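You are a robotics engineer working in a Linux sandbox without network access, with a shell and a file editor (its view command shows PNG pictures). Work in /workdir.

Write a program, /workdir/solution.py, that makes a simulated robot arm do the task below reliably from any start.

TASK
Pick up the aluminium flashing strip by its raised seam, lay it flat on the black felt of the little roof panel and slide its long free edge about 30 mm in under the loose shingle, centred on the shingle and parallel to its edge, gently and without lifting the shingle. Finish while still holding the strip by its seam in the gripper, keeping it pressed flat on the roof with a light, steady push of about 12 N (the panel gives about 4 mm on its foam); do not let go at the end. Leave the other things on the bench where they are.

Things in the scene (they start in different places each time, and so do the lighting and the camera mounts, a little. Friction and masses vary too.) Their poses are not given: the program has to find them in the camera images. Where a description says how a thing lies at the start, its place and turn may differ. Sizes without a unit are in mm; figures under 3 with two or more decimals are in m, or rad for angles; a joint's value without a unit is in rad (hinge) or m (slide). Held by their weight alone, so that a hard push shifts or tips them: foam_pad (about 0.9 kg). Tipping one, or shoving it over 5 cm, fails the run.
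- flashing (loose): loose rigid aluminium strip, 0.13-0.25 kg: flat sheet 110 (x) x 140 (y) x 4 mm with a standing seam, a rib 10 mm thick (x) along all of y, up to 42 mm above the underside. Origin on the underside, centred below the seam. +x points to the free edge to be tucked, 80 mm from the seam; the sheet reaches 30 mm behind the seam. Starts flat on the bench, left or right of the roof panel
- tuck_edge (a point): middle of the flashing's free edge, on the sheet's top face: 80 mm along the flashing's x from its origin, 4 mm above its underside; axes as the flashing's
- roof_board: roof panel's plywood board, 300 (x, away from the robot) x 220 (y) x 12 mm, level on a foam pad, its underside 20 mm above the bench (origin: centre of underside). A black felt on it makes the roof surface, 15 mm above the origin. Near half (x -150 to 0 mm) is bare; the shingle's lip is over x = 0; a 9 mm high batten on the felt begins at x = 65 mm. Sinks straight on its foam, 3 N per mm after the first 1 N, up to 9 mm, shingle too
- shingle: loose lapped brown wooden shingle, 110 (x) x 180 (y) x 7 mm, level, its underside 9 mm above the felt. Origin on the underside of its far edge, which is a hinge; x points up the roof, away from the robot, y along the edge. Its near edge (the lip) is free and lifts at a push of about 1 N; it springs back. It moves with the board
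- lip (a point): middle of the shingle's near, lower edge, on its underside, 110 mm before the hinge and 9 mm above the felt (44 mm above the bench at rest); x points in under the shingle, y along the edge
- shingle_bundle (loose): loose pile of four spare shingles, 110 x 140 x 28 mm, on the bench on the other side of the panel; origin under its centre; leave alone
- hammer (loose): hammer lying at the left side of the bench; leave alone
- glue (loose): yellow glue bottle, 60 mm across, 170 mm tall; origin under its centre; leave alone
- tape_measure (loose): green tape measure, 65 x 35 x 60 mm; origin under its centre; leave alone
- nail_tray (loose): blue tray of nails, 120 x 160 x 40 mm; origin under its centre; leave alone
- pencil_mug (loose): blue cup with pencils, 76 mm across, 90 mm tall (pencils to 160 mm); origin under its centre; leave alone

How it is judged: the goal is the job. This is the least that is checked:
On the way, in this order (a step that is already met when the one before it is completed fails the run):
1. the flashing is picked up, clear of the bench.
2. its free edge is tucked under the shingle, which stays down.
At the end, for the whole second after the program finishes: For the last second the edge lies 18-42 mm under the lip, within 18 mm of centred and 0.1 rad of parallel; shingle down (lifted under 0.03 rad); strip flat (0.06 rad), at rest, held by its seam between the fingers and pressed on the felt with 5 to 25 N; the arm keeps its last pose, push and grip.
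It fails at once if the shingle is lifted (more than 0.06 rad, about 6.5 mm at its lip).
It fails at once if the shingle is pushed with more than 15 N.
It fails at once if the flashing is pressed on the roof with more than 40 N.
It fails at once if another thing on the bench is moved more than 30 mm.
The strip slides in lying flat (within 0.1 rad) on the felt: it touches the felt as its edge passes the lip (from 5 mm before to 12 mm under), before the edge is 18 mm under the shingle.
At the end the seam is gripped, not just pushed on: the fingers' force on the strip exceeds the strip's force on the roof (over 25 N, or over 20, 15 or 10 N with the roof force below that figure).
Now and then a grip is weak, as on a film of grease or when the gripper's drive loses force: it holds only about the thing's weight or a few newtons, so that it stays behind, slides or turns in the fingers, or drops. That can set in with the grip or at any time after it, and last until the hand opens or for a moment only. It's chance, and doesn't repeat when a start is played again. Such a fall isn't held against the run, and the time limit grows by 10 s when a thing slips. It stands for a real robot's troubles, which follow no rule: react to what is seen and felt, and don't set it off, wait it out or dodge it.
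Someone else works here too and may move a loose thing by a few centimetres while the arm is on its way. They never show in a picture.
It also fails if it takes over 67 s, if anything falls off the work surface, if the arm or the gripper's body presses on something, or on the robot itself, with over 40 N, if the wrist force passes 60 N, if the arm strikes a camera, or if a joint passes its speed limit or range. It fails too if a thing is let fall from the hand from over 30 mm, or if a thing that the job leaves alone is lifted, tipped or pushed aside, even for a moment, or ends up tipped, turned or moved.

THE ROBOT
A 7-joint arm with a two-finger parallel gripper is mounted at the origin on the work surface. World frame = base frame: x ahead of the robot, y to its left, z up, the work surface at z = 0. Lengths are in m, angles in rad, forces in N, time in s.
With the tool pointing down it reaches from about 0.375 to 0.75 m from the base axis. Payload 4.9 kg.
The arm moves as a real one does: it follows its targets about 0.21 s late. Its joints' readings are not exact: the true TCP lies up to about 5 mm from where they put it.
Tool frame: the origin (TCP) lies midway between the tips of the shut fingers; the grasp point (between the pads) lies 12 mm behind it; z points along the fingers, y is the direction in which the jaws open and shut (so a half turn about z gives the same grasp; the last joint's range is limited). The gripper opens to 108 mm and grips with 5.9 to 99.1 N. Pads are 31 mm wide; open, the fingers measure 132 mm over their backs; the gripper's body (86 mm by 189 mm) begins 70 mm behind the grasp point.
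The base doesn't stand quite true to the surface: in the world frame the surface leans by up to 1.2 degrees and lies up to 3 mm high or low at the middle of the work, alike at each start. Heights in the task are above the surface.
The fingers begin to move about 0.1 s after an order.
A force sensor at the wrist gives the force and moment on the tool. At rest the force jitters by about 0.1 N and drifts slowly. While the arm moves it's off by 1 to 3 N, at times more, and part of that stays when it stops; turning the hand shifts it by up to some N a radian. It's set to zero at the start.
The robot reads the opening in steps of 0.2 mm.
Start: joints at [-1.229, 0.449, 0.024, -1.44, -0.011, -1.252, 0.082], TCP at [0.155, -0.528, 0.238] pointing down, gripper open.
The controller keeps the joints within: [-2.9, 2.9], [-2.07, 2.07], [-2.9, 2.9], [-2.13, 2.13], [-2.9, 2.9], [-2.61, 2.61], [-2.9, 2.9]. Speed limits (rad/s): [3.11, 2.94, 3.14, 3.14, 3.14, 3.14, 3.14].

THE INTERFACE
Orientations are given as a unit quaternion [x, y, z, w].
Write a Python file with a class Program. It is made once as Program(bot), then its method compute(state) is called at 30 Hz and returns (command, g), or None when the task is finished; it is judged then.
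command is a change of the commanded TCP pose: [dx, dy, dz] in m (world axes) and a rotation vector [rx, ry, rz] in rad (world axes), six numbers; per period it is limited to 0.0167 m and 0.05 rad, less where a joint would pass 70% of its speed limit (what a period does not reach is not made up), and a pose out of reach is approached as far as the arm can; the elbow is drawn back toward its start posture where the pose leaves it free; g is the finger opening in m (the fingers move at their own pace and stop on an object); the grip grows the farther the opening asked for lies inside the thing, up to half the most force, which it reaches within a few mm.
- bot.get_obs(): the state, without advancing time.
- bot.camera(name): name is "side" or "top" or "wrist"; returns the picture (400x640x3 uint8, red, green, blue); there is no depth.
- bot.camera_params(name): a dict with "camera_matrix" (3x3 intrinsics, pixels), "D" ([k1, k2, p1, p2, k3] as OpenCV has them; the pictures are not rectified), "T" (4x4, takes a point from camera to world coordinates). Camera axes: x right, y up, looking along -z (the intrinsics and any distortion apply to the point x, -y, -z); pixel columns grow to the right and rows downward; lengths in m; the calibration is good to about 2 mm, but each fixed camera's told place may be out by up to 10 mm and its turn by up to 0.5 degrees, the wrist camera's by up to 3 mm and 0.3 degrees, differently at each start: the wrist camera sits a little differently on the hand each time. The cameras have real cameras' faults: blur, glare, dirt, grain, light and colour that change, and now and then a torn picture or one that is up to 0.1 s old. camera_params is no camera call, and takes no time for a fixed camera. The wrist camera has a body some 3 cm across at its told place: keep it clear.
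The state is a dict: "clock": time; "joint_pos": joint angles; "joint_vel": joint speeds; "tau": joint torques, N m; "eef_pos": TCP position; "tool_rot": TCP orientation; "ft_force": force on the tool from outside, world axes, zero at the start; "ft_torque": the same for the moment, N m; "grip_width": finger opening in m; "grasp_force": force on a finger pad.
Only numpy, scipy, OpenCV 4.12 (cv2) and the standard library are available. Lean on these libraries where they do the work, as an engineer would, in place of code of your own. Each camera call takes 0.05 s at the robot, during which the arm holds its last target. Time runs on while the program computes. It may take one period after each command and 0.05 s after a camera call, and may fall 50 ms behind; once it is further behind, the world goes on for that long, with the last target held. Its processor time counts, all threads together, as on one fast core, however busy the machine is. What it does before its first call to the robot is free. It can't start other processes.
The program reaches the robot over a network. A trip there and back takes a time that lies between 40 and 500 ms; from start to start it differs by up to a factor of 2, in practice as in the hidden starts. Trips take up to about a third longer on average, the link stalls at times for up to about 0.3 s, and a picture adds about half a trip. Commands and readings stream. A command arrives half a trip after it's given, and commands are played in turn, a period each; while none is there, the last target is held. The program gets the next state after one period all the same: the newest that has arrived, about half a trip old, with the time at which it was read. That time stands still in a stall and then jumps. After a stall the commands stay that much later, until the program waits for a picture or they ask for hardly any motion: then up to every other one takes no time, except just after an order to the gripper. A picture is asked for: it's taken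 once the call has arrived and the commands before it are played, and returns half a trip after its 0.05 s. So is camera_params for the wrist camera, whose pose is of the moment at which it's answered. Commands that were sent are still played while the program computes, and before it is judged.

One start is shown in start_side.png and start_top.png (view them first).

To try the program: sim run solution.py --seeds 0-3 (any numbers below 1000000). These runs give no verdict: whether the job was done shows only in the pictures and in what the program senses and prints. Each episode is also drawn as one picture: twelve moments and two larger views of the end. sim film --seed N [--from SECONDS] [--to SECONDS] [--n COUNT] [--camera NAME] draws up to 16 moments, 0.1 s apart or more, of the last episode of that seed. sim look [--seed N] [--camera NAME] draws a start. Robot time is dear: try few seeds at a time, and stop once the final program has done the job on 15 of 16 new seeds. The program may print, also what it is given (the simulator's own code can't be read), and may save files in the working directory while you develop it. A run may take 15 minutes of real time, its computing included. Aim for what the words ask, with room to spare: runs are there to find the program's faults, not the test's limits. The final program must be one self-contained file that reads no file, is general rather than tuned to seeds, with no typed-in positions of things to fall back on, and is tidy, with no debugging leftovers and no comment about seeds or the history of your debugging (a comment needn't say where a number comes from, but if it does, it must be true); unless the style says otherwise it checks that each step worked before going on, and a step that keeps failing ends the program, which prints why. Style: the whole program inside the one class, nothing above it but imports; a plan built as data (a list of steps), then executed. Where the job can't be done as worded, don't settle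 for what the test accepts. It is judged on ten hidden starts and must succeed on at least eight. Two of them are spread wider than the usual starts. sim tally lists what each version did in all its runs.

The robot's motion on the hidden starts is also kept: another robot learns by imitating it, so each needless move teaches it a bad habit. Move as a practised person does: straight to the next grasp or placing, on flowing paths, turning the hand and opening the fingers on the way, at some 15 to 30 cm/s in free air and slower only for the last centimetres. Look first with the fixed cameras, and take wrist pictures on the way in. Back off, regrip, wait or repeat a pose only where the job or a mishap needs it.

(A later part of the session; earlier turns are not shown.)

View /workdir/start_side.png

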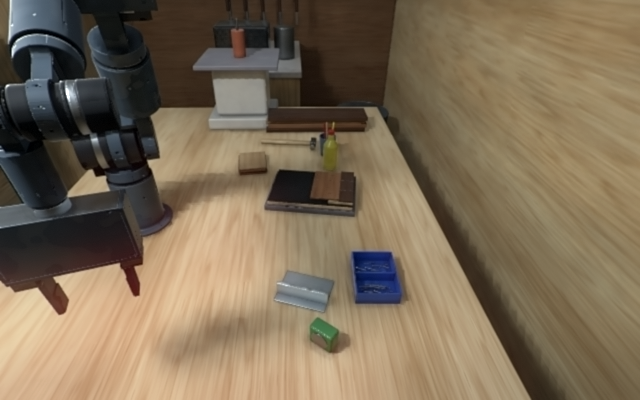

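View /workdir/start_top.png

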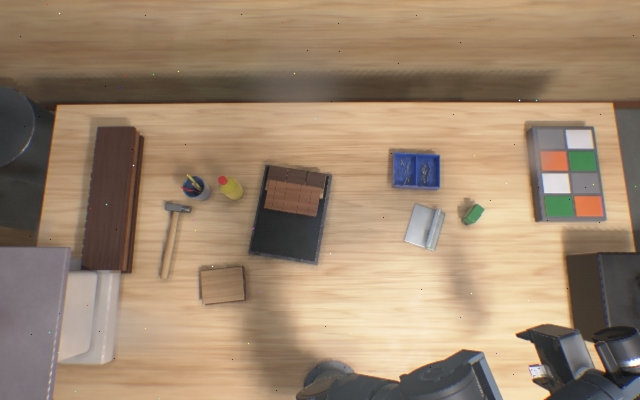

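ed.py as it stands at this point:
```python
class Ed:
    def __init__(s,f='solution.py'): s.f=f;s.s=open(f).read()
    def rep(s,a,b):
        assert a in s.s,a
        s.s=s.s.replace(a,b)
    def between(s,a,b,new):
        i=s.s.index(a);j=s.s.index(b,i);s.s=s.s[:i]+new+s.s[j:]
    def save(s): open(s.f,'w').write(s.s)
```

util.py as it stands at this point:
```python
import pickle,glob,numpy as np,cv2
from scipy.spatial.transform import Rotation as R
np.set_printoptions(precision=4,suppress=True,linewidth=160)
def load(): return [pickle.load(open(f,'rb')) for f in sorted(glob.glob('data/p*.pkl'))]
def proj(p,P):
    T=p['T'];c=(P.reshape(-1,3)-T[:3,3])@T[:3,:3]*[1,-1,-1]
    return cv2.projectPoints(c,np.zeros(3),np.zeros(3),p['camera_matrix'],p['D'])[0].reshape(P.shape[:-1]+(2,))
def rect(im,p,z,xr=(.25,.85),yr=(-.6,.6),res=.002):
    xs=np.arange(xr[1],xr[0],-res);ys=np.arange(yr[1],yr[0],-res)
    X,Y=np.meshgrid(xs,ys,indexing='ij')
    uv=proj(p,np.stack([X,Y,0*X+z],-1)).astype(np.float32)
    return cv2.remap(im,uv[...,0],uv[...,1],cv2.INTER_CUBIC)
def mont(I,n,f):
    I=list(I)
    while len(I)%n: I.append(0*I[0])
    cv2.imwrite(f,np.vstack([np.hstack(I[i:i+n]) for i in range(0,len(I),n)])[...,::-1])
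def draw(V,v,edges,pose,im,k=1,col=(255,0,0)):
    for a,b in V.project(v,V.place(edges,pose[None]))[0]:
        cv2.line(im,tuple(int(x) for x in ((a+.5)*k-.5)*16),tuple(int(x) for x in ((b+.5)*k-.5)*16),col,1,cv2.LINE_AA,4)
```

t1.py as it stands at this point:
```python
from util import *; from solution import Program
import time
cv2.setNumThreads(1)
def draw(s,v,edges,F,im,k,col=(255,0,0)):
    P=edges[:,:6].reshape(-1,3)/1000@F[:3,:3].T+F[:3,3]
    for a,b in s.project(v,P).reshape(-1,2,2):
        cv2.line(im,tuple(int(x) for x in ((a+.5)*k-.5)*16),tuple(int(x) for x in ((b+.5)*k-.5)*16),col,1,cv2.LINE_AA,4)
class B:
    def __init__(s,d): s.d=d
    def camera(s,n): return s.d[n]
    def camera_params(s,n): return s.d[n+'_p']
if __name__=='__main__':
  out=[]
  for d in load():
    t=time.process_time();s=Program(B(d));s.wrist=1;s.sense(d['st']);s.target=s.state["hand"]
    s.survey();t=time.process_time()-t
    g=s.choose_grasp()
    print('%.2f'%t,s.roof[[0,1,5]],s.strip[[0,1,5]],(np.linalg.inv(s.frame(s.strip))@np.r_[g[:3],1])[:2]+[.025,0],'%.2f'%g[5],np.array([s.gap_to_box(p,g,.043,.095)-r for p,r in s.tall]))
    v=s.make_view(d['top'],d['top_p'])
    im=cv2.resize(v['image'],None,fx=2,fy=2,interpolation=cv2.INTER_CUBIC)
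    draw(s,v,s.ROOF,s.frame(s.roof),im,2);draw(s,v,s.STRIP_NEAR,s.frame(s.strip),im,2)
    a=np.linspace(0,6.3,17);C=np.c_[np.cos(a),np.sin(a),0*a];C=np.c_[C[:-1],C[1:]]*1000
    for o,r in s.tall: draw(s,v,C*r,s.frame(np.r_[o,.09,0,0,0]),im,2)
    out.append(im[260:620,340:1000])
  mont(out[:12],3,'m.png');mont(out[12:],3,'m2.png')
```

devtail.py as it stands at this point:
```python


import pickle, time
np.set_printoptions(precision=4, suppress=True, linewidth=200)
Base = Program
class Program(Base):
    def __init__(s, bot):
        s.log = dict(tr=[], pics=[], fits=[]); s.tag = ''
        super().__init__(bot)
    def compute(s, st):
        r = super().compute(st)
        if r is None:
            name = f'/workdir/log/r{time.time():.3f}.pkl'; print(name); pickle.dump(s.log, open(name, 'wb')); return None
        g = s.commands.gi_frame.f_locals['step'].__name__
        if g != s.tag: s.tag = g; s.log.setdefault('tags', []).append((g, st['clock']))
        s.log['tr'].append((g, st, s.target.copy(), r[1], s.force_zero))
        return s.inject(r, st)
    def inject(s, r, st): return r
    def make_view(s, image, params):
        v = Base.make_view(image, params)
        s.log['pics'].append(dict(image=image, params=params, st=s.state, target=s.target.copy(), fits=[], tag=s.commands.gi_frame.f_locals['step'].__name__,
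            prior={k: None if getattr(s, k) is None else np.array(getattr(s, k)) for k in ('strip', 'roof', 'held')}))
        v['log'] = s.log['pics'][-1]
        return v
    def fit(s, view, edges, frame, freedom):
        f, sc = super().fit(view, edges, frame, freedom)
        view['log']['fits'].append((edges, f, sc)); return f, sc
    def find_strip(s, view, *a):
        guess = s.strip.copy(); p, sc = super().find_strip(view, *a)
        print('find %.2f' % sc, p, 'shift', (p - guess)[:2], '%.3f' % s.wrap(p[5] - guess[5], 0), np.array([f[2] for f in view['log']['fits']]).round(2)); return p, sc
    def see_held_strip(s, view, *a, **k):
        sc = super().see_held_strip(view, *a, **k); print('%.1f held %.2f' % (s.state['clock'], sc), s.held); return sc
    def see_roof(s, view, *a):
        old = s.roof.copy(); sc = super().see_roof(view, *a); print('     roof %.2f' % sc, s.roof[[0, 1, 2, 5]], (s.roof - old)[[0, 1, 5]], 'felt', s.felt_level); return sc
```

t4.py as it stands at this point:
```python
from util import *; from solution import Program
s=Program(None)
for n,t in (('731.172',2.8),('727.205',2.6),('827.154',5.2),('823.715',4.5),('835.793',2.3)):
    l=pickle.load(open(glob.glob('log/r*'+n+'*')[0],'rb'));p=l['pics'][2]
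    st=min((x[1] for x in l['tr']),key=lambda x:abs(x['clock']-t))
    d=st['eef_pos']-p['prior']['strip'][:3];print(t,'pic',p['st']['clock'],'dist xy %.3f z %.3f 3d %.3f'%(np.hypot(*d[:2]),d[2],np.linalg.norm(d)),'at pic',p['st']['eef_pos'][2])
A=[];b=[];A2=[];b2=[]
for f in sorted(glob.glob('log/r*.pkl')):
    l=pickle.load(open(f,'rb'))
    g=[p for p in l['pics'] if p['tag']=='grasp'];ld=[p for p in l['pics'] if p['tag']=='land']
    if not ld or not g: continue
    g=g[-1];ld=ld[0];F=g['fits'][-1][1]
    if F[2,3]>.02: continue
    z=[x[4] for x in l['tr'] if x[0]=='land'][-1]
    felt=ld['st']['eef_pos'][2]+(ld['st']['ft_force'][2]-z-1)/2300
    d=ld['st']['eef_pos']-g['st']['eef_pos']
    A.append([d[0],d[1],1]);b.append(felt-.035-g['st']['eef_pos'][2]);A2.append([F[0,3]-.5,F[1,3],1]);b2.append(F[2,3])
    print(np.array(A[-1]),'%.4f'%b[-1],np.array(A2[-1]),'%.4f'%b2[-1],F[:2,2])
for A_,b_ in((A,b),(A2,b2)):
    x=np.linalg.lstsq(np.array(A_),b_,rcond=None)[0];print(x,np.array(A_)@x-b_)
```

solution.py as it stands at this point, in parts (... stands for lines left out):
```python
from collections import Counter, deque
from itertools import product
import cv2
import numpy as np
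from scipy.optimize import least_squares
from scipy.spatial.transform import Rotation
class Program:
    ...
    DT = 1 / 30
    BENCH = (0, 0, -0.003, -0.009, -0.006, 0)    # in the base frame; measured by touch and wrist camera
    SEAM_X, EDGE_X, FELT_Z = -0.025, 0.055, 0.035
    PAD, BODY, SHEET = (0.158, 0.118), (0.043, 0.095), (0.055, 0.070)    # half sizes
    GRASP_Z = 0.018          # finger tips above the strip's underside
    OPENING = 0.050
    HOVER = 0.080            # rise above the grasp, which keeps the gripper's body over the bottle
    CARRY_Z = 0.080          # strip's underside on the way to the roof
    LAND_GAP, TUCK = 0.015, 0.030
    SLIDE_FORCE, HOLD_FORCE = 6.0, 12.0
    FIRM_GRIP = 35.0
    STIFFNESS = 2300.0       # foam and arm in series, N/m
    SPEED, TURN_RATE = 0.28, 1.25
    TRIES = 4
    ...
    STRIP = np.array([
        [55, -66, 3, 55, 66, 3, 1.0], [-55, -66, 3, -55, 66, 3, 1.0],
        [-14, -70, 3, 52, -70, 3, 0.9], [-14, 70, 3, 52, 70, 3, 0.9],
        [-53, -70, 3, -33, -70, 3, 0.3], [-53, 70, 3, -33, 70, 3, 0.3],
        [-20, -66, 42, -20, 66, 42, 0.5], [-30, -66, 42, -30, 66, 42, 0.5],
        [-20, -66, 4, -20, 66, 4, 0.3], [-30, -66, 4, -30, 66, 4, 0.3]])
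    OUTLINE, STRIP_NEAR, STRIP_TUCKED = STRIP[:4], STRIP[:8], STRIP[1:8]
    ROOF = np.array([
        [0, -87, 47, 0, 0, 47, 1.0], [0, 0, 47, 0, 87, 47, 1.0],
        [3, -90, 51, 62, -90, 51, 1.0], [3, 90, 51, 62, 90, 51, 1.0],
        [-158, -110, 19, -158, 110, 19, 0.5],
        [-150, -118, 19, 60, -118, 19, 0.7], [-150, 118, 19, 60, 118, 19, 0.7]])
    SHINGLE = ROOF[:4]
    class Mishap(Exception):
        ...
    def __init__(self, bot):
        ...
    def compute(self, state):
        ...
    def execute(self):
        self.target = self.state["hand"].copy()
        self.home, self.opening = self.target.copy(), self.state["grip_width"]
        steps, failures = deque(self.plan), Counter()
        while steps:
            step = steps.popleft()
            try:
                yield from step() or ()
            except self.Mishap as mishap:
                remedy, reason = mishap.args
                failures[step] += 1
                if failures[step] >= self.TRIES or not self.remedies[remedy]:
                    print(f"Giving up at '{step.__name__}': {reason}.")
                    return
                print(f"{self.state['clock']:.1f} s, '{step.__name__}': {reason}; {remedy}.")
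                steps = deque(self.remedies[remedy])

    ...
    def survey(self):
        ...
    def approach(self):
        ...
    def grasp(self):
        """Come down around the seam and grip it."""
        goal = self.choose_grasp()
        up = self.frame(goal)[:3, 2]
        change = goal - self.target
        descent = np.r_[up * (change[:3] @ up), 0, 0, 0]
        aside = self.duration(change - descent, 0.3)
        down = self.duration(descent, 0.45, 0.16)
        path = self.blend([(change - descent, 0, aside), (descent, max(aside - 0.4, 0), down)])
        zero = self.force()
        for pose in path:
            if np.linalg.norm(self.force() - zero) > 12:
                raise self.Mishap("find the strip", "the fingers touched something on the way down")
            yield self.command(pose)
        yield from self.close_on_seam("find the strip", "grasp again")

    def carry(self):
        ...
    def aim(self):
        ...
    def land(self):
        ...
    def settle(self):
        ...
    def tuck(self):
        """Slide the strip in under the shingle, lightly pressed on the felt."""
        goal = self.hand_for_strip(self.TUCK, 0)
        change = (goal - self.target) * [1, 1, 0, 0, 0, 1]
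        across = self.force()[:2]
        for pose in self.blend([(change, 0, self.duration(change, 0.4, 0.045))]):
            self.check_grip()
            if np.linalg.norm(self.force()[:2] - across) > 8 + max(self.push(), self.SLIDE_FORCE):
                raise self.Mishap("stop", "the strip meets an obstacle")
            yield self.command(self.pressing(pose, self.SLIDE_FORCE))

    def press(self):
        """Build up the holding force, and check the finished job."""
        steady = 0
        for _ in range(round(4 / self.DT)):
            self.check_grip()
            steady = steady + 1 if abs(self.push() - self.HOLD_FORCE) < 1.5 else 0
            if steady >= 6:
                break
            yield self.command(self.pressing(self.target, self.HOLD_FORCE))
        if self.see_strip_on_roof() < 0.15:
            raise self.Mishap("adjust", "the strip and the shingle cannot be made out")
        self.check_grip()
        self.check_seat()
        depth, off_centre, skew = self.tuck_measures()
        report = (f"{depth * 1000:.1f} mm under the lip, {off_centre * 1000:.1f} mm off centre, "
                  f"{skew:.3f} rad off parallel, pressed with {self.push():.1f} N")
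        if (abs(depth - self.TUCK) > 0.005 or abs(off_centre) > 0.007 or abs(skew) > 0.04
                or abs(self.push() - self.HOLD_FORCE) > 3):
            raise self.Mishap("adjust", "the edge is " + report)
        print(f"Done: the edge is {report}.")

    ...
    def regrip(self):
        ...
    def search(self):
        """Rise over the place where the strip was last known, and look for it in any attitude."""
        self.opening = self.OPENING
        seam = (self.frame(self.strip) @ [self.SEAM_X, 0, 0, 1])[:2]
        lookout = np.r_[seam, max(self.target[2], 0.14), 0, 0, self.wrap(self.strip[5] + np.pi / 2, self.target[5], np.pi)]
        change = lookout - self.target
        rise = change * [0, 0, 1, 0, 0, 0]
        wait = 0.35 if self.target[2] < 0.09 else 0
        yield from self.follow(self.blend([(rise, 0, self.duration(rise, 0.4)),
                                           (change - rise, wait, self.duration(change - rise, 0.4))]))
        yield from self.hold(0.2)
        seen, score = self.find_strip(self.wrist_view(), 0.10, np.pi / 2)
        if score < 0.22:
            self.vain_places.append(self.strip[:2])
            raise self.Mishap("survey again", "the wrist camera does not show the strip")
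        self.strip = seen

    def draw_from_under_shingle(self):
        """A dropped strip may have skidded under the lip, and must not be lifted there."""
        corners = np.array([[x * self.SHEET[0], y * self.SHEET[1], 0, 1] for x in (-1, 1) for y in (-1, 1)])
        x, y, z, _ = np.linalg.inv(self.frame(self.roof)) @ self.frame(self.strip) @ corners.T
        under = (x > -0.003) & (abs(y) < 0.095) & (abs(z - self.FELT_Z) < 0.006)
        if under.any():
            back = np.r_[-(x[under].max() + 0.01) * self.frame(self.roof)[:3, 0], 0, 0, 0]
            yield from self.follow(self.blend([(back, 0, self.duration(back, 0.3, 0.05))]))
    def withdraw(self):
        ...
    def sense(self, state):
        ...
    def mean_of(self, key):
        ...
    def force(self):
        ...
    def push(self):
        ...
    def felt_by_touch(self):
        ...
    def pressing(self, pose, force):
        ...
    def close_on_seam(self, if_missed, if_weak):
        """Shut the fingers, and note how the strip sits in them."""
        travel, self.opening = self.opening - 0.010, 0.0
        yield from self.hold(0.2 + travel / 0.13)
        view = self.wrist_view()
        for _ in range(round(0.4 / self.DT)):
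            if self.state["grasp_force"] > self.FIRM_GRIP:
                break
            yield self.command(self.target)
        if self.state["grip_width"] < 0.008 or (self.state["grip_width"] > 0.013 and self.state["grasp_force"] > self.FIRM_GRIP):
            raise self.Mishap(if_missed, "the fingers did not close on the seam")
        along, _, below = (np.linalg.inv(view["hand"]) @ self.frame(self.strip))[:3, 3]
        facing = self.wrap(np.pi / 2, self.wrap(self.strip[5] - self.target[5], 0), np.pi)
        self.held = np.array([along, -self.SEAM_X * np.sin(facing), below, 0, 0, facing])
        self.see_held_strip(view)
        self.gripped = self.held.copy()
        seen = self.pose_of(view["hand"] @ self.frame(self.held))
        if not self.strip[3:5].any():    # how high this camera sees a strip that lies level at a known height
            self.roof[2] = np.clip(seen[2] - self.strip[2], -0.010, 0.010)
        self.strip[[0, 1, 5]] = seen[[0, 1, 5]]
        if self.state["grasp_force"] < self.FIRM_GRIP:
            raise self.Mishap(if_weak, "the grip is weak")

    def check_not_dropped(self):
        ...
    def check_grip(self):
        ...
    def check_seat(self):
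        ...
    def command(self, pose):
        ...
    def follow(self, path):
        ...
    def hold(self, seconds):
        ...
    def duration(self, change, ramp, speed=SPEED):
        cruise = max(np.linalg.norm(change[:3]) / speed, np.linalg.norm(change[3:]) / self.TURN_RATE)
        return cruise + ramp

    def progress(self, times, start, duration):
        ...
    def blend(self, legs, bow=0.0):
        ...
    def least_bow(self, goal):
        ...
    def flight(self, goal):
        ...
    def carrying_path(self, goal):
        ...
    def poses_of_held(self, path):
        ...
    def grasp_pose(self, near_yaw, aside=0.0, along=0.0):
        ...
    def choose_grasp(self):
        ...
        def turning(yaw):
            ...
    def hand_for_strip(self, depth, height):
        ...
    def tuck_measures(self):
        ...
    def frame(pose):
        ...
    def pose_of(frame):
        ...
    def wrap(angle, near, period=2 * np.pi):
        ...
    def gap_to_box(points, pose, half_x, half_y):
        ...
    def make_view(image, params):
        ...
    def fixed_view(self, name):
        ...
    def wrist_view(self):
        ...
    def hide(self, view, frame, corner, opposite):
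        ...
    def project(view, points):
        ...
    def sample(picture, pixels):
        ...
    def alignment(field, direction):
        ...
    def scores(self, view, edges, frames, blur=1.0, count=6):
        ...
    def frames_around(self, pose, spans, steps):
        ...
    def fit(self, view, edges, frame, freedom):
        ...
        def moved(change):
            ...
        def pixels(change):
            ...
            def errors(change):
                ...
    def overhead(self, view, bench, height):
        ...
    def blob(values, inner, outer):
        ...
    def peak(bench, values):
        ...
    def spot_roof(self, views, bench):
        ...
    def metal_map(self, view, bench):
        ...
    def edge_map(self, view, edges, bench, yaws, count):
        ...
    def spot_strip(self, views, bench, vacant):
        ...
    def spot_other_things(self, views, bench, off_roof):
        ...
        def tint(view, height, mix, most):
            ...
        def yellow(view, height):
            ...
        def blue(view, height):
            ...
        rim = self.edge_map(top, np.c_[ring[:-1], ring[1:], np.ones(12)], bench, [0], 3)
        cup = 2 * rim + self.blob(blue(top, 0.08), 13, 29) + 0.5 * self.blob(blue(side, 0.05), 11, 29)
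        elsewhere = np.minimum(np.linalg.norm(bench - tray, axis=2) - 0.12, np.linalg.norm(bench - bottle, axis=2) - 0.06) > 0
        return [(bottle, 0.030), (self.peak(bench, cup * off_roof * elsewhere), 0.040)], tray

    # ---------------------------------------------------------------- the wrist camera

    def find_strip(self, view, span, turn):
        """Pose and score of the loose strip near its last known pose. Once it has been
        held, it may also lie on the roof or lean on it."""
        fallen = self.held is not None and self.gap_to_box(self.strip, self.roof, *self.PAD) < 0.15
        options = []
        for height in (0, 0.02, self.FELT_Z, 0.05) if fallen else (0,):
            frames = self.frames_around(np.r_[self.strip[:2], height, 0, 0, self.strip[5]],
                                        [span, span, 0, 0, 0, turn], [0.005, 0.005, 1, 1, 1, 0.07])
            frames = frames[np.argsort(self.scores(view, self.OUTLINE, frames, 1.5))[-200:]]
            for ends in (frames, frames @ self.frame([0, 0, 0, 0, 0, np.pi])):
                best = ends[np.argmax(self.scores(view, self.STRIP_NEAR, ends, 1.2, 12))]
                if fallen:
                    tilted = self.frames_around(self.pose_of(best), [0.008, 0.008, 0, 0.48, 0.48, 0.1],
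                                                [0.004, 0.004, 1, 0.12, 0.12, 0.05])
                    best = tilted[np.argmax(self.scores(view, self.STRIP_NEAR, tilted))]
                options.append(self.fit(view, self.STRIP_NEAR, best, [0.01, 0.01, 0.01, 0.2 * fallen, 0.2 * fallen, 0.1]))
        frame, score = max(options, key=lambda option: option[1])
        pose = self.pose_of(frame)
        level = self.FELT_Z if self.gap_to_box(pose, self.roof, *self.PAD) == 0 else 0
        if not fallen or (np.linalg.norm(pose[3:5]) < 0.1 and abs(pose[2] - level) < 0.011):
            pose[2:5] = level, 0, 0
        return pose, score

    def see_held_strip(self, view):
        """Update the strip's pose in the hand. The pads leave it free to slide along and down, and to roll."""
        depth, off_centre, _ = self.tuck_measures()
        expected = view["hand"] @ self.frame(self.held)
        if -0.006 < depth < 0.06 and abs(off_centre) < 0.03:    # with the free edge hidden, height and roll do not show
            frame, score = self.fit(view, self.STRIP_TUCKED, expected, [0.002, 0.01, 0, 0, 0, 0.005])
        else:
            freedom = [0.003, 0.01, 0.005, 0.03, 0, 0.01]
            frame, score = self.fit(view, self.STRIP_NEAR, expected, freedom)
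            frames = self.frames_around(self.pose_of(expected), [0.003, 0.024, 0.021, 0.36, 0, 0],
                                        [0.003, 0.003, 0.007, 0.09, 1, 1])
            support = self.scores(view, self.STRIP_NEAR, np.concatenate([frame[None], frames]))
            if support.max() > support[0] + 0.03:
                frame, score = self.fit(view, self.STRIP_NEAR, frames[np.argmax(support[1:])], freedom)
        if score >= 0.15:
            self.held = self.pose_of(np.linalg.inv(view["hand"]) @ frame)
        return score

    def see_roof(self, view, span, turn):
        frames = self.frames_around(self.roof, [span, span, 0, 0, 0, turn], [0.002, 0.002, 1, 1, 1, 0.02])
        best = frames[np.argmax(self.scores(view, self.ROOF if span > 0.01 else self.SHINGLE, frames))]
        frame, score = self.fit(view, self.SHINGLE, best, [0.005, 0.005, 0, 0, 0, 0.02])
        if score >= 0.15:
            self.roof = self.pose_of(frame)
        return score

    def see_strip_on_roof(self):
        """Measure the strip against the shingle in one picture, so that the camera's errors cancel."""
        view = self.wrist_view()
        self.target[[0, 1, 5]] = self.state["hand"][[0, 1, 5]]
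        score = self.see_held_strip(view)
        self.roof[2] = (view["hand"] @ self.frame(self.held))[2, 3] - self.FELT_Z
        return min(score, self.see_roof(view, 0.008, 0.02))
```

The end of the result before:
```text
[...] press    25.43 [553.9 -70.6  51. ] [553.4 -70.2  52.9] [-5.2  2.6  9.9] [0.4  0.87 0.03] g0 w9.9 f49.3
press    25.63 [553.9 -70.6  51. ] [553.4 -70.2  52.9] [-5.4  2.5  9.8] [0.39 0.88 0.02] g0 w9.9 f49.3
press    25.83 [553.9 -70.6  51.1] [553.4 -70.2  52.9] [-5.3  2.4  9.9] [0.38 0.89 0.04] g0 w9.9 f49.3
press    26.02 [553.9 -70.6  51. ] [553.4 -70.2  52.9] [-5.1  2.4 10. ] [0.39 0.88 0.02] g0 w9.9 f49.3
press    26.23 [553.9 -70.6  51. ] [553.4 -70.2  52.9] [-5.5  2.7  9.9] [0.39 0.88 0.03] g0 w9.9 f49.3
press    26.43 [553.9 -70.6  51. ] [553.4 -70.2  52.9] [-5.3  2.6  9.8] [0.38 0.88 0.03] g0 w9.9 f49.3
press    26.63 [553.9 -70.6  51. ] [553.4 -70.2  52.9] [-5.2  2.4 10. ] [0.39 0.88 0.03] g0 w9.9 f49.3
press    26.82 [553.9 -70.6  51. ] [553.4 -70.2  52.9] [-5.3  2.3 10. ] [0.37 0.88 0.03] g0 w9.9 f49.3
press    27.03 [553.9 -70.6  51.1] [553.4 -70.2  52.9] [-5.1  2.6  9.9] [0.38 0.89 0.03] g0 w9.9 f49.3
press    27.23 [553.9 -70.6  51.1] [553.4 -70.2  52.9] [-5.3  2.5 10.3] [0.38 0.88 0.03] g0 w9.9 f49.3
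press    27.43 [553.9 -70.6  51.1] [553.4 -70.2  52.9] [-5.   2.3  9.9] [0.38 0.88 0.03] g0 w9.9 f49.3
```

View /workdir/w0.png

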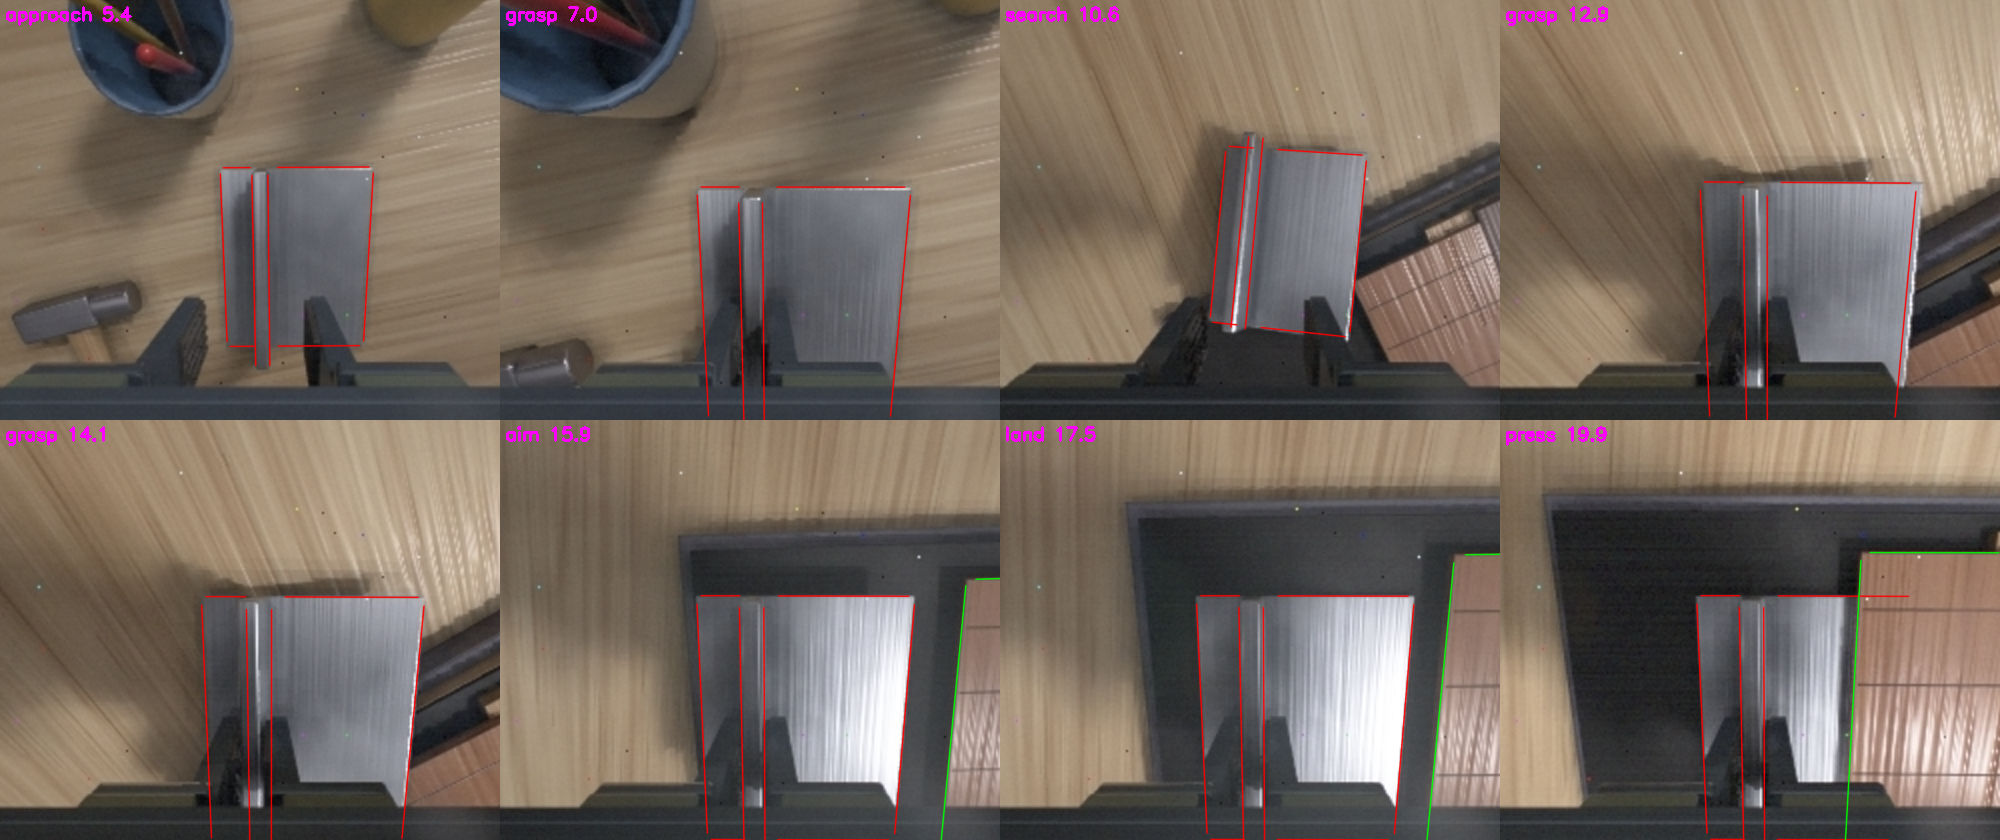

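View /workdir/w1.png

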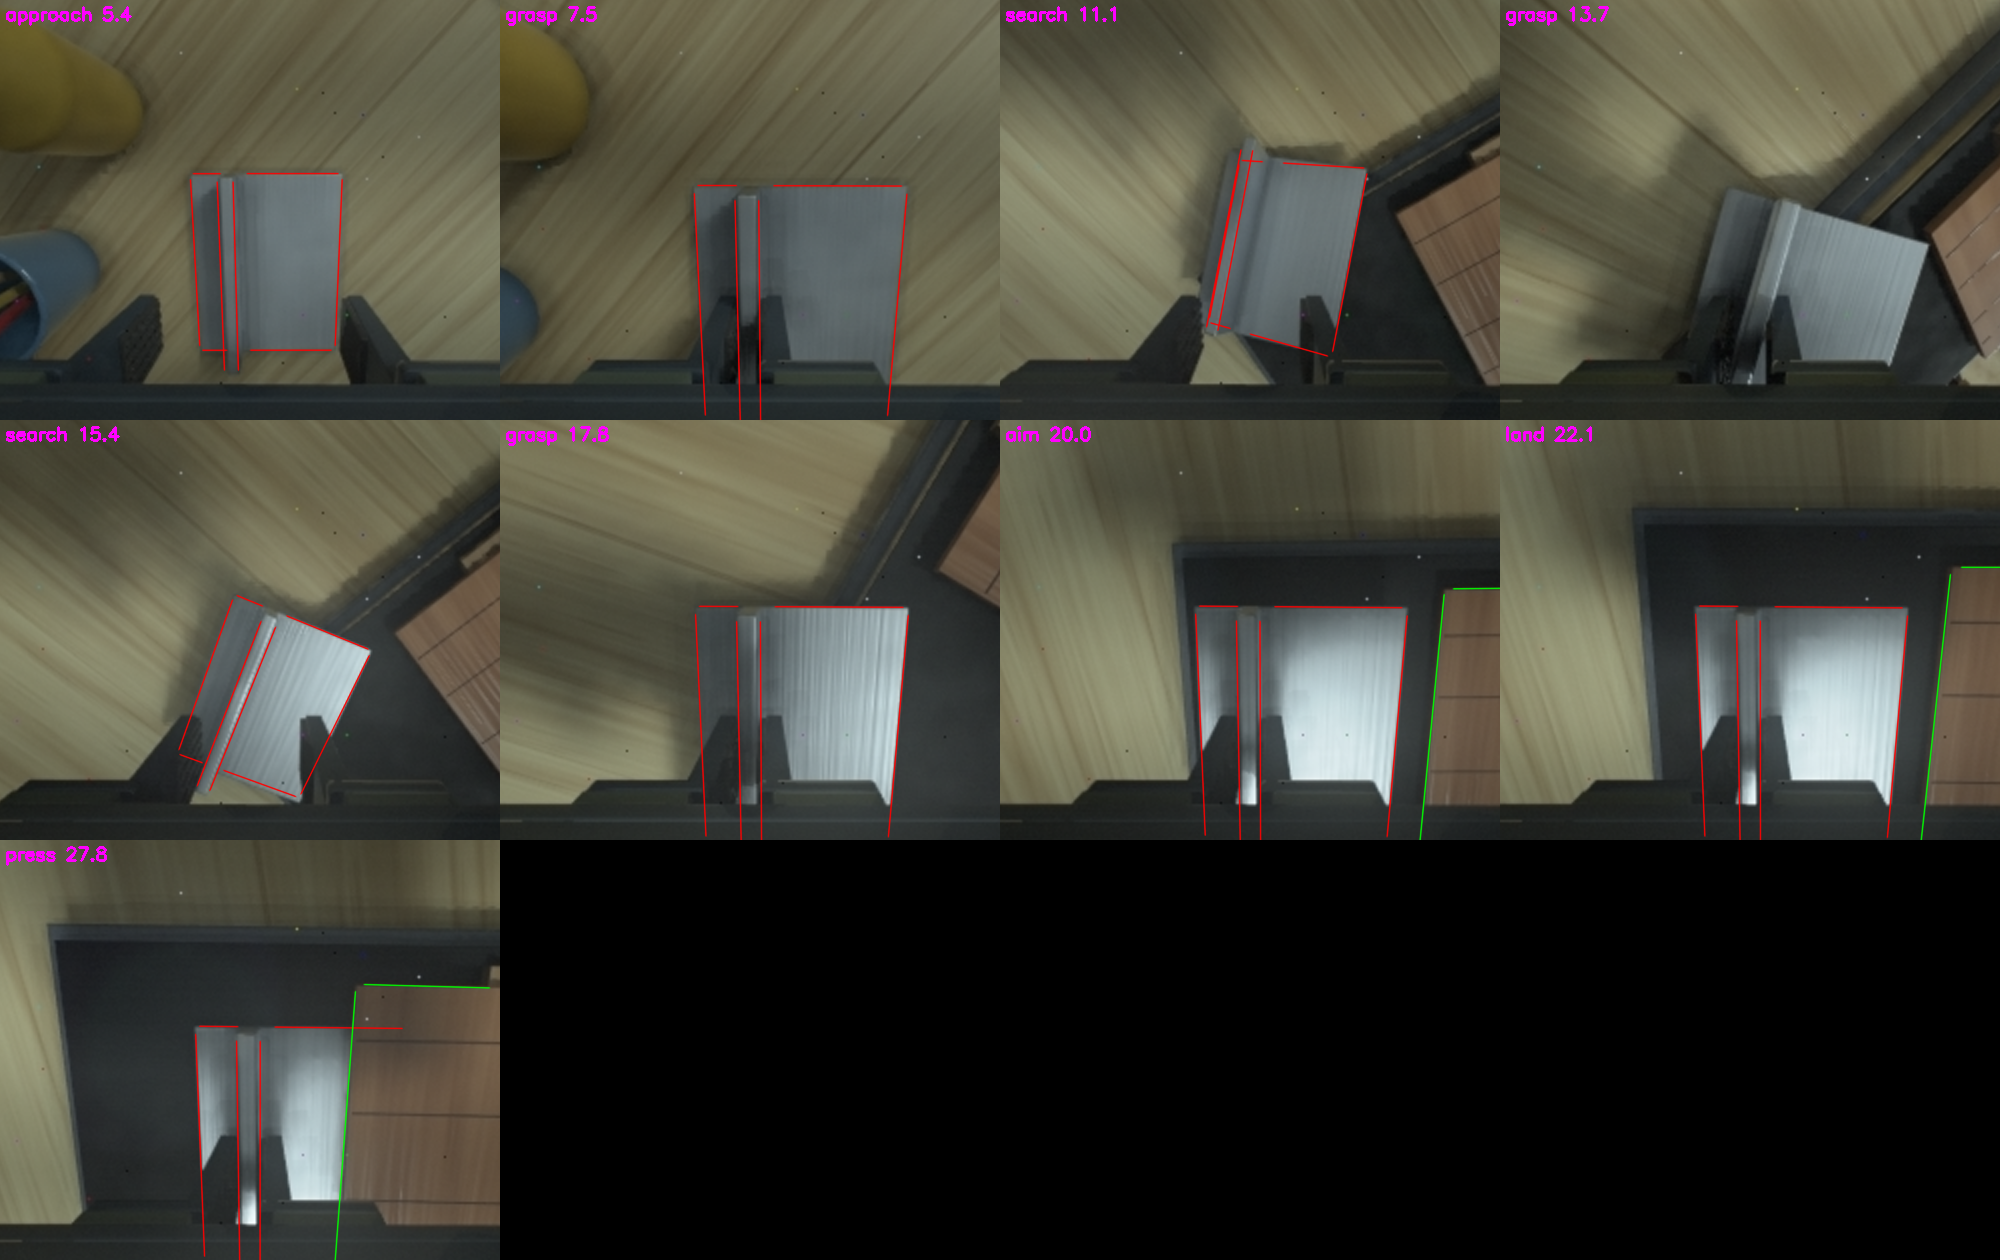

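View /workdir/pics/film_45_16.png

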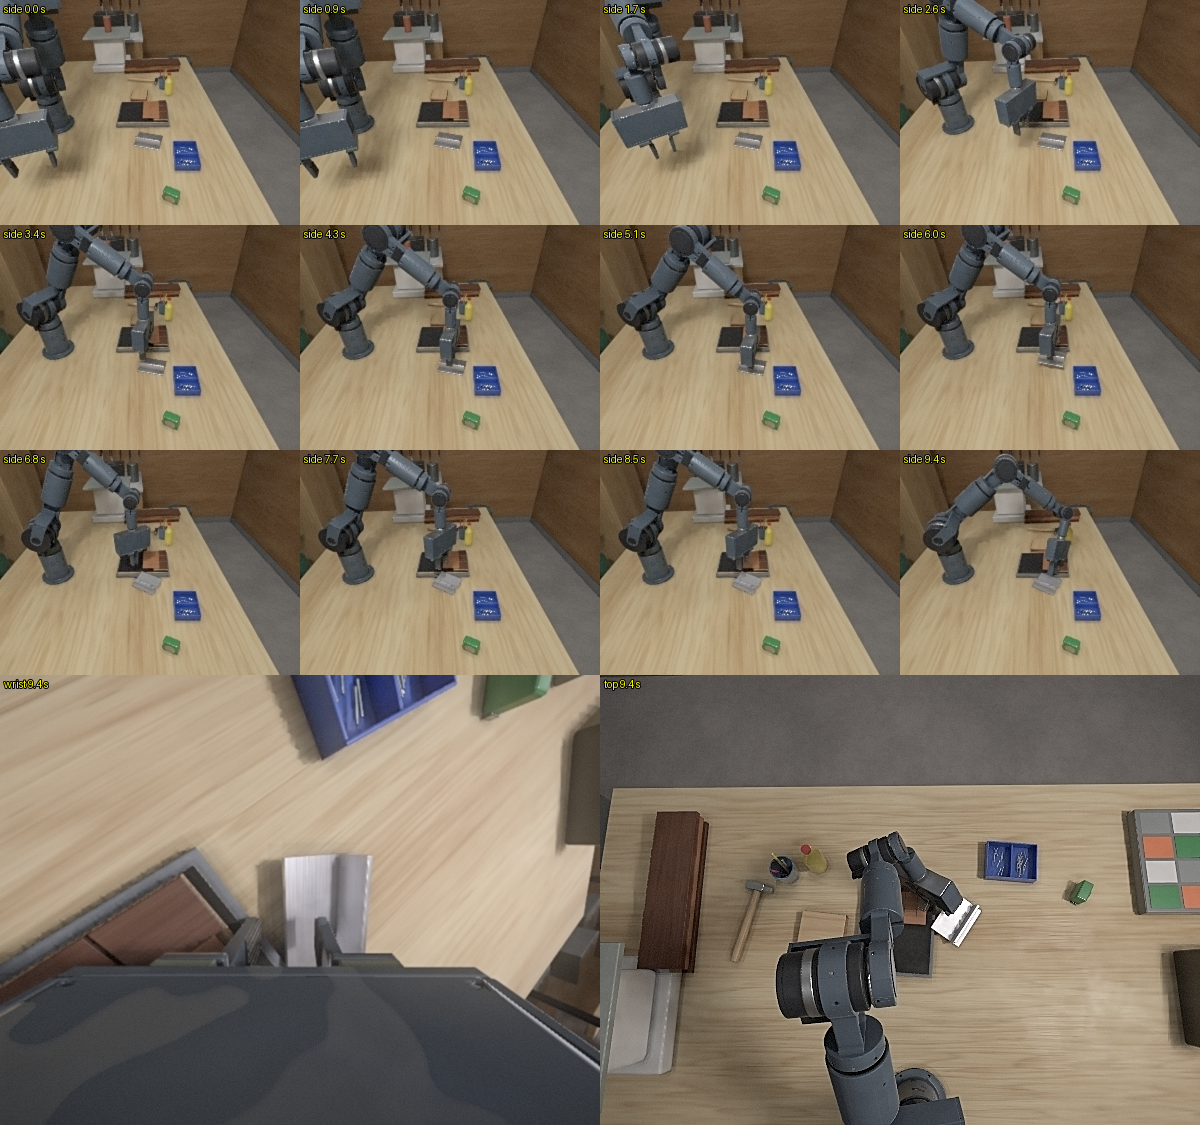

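```bash
cd /workdir; python3 - <<'E'
from ed import Ed
e=Ed()
e.between("    def find_strip","    def see_held_strip",'''    def find_strip(self, view, span, turn):
        """Pose and score of the loose strip near its last known pose."""
        if self.held is not None and self.gap_to_box(self.strip, self.roof, *self.PAD) < 0.12:
            return self.find_fallen_strip(view, span, turn)
        frames = self.frames_around(self.strip * [1, 1, 0, 0, 0, 1], [span, span, 0, 0, 0, turn],
                                    [0.005, 0.005, 1, 1, 1, 0.07])
        frames = frames[np.argsort(self.scores(view, self.OUTLINE, frames, 1.5))[-200:]]
        options = []
        for ends in (frames, frames @ self.frame([0, 0, 0, 0, 0, np.pi])):
            best = ends[np.argmax(self.scores(view, self.STRIP_NEAR, ends, 1.2, 12))]
            options.append(self.fit(view, self.STRIP_NEAR, best, [0.01, 0.01, 0.01, 0, 0, 0.1]))
        frame, score = max(options, key=lambda option: option[1])
        return self.pose_of(frame) * [1, 1, 0, 0, 0, 1], score

    def find_fallen_strip(self, view, span, turn):
        """The same for a strip that has fallen beside the roof, onto it or across its edge."""
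        self.see_roof(view, 0.024, 0.04)
        frames = self.resting(self.frames_around(self.strip * [1, 1, 0, 0, 0, 1], [span, span, 0, 0, 0, turn],
                                                 [0.006, 0.006, 1, 1, 1, 0.08]))
        best = frames[np.argsort(self.scores(view, self.STRIP, frames, 1.5))[-12:]]
        frame, score = max((self.fit(view, self.STRIP, frame, [0.01, 0.01, 0.003, 0.04, 0.04, 0.1]) for frame in best),
                           key=lambda option: option[1])
        pose = self.pose_of(frame)
        level = self.FELT_Z if self.gap_to_box(pose, self.roof, *self.PAD) == 0 else 0
        if np.linalg.norm(pose[3:5]) < 0.08 and abs(pose[2] - level) < 0.011:
            pose[2:5] = level, 0, 0
        return pose, score

    def resting(self, frames):
        """Each level frame, raised and tilted in the three ways in which the strip's mass lies lowest there."""
        underside = np.array(list(product(np.linspace(-0.055, 0.055, 10), np.linspace(-0.07, 0.07, 12), [0], [1])))
        x, y, _, _ = np.moveaxis(np.linalg.inv(self.frame(self.roof)) @ frames @ underside.T, 1, 0)
        felt, shingle = (abs(x) < 0.15) & (abs(y) < 0.11), (x > 0) & (x < 0.15) & (abs(y) < 0.09)
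        ground = (self.FELT_Z * felt + 0.016 * shingle).astype(np.float32)
        tilts = self.frames_around(np.zeros(6), [0, 0, 0, 0.63, 0.63, 0], [1, 1, 1, 0.09, 0.09, 1])
        height = np.zeros((len(frames), len(tilts)), np.float32)
        for below, rise in zip(ground.T, (underside @ tilts[:, 2].T).astype(np.float32)):
            np.maximum(height, below[:, None] - rise, out=height)
        lowest = np.argsort(height + tilts[:, 2, :3] @ self.MASS_CENTRE, axis=1)[:, :3]
        rested = frames[:, None] @ tilts[lowest]
        rested[..., 2, 3] = np.take_along_axis(height, lowest, 1)
        return rested.reshape(-1, 4, 4)

''')
e.rep("    GRASP_Z =","    MASS_CENTRE = (-0.012, 0, 0.012)\n    GRASP_Z =")
e.rep("self.find_strip(self.wrist_view(), 0.10, np.pi / 2)","self.find_strip(self.wrist_view(), 0.08, 0.9)")
e.rep('''            raise self.Mishap("survey again", "the wrist camera does not show the strip")
        self.strip = seen
''','''            raise self.Mishap("survey again", "the wrist camera does not show the strip")
        self.strip = seen
        if seen[3:5].any():    # a leaning strip is measured better from square above its seam
            hover = self.choose_grasp()
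            hover[:3] += self.HOVER * self.frame(hover)[:3, 2]
            yield from self.follow(self.blend([(hover - self.target, 0, self.duration(hover - self.target, 0.45))]))
            yield from self.hold(0.2)
            self.strip, score = self.find_strip(self.wrist_view(), 0.024, 0.24)
            if score < 0.22:
                raise self.Mishap("find the strip", "the leaning strip cannot be made out")
''')
e.rep("down = self.duration(descent, 0.45, 0.16)","down = self.duration(descent, 0.45, 0.06 if goal[3:5].any() else 0.16)")
e.rep("np.linalg.norm(change[3:]) / self.TURN_RATE","np.linalg.norm(change[3:] * [2.5, 2.5, 1]) / self.TURN_RATE")
e.between("        steady = 0\n","        if self.see_strip_on_roof()",'''        asked, steady = self.HOLD_FORCE, 0
        for tick in range(round(4 / self.DT)):
            self.check_grip()
            error = self.HOLD_FORCE - self.push()
            steady = steady + 1 if abs(error) < 1.2 else 0
            if steady >= 5:
                break
            if tick * self.DT > 0.7:    # by now what is left is the arm's sag, not its lag
                asked += np.clip(error, -3, 3) * self.DT
            yield self.command(self.pressing(self.target, asked))
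''')
e.rep("change = (goal - self.target) * [1, 1, 0, 0, 0, 1]","change = (goal - self.target) * [1, 1, 0, 1, 1, 1]")
e.rep('''        self.target[[0, 1, 5]] = self.state["hand"][[0, 1, 5]]
''','''        self.target = np.r_[self.state["hand"][:2], self.target[2], self.state["hand"][3:]]
''')
e.rep('''        along, _, below =''','''        self.target = self.state["hand"].copy()
        along, _, below =''')
e.save()
e=Ed('devtail.py')
e.rep("        super().__init__(bot)\n","        super().__init__(bot); s.name = None\n")
e.rep("name = f'/workdir/log/r{time.time():.3f}.pkl'; print(name); pickle.dump(s.log, open(name, 'wb')); return None","s.dump(); print(s.name); return None")
e.rep("    def inject(s, r, st): return r","    def dump(s):\n        s.name = s.name or f'/workdir/log/r{time.time():.3f}.pkl'; pickle.dump(s.log, open(s.name, 'wb'))\n    def inject(s, r, st): return r")
e.rep("        print('find","        if s.held is not None: s.dump()\n        print('find")
e.save()
E
cat > t5.py <<'E'
from util import *; from solution import Program; from t1 import draw
import time,sys
out=[]
for f in sorted(glob.glob('log/r*.pkl')):
    l=pickle.load(open(f,'rb'))
    for p in l['pics']:
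        if p['tag']!='search': continue
        s=Program(None);s.strip,s.roof,s.held=[p['prior'][k].copy() for k in('strip','roof','held')]
        class B:
            def camera(_,n): return p['image']
            def get_obs(_): return p['st']
        s.bot=B();s.wrist=dict(p['params']);s.target=p['target']
        if 'mount' not in s.wrist: continue
        t=time.process_time();v=s.wrist_view();pose,sc=s.find_strip(v,.08,.9);print(f[-12:],'%.2f s %.2f'%(time.process_time()-t,sc),pose,s.roof-p['prior']['roof'])
        im=cv2.resize(p['image'],None,fx=3,fy=3,interpolation=cv2.INTER_CUBIC);draw(s,v,s.STRIP,s.frame(pose),im,3);draw(s,v,s.ROOF,s.frame(s.roof),im,3,(0,255,0))
        out.append(im[270:810,660:1320])
mont(out,3,'m.png')
E
OMP_NUM_THREADS=1 python3 t5.py
python3 - <<'E'
from util import *
for f in sorted(glob.glob('log/r*.pkl')):
    l=pickle.load(open(f,'rb'));v=np.array([x[1]['joint_vel'] for x in l['tr']]);i,j=np.unravel_index(abs(v).argmax(),v.shape);q=np.array([x[1]['joint_pos'] for x in l['tr']])
    print(f[-12:],l['tr'][i][0],j,v[i].round(2),abs(q).max(0).round(2))
E
```

View /workdir/m.png

```text
3732.105.pkl 0.05 s 0.62 [ 0.5122 -0.3862 -0.      0.      0.      0.8867] [0. 0. 0. 0. 0. 0.]
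3740.862.pkl 0.04 s 0.63 [ 0.4106  0.2129 -0.      0.      0.      0.8238] [0. 0. 0. 0. 0. 0.]
3903.656.pkl 0.48 s 0.59 [ 0.4761  0.1082  0.0198 -0.2655  0.056  -0.4009] [-0.0044  0.0136  0.      0.      0.      0.0064]
3908.269.pkl 0.39 s 0.51 [ 0.5001  0.0398  0.0296 -0.3235 -0.0758 -0.4171] [ 0.0047 -0.0099  0.      0.      0.     -0.019 ]
3916.855.pkl 0.39 s 0.46 [ 0.5351  0.0457  0.0341 -0.3828  0.0582 -0.8942] [-0.0022 -0.0116  0.      0.      0.     -0.0064]
3916.855.pkl 0.39 s 0.42 [ 0.5153  0.0424  0.035   0.      0.     -1.2498] [ 0.0002 -0.0095  0.      0.      0.      0.0095]
3727.205.pkl carry 6 [ 0.77 -0.07 -0.26 -0.21  0.17  0.09  1.45] [1.23 0.91 0.39 1.87 0.29 1.29 1.6 ]
3731.172.pkl approach 6 [ 0.57  0.04 -0.   -0.17  0.    0.23  1.08] [1.23 0.7  0.05 1.86 0.03 1.25 1.94]
3732.105.pkl carry 6 [ 0.69 -0.1  -0.21 -0.23  0.14  0.11  1.23] [1.23 0.84 0.21 1.8  0.15 1.25 1.64]
3740.862.pkl approach 0 [ 0.73  0.17  0.12 -0.15 -0.1   0.31  0.72] [1.23 0.7  0.29 2.05 0.17 1.25 1.64]
3823.715.pkl approach 0 [ 0.62  0.27  0.06  0.   -0.13  0.23  0.48] [1.23 0.61 0.32 1.91 0.16 1.25 1.52]
3824.030.pkl carry 6 [-0.44 -0.35  0.05 -0.62  0.04  0.27 -1.54] [1.23 0.89 0.41 2.06 0.28 1.25 1.35]
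3824.396.pkl approach 6 [ 0.57  0.15 -0.09 -0.07  0.05  0.22  1.29] [1.23 0.78 0.47 2.03 0.24 1.25 1.61]
3827.154.pkl carry 6 [ 0.01 -0.07 -0.5  -0.11  0.23  0.09 -1.84] [1.23 0.96 0.33 2.12 0.2  1.25 2.05]
3833.261.pkl carry 6 [ 0.56  0.03 -0.25 -0.03  0.19  0.01  1.45] [1.23 0.72 0.38 1.81 0.28 1.25 1.83]
3833.696.pkl approach 6 [ 0.64  0.1  -0.06 -0.22  0.04  0.32  1.37] [1.23 0.65 0.1  2.01 0.06 1.25 1.87]
3834.276.pkl carry 6 [-0.04  0.05 -0.77 -0.04  0.37  0.04 -1.98] [1.23 0.75 0.38 2.12 0.28 1.25 1.7 ]
3835.793.pkl carry 6 [ 0.69  0.08 -0.11  0.12  0.07 -0.05  1.18] [1.23 0.71 0.15 2.   0.09 1.25 1.87]
3900.579.pkl approach 0 [ 0.57  0.3   0.04  0.08 -0.13  0.2   0.43] [1.23 0.71 0.3  2.06 0.19 1.25 1.42]
3903.656.pkl carry 6 [-0.92 -0.13  0.15 -0.1   0.29  0.2  -1.25] [1.23 0.67 0.45 1.93 0.25 1.25 1.47]
3907.131.pkl carry 6 [ 0.   -0.01 -0.74 -0.07  0.35  0.09 -2.07] [1.23 0.83 0.32 2.12 0.21 1.25 1.53]
3908.269.pkl carry 6 [-1.16 -0.27  0.36 -0.25  0.38  0.18 -1.97] [1.23 0.95 0.39 2.01 0.37 1.25 1.84]
3916.855.pkl grasp 6 [ 1.38  0.5  -0.54  0.01 -1.   -0.14  1.78] [1.23 0.84 0.37 1.88 0.59 1.25 1.56]
```

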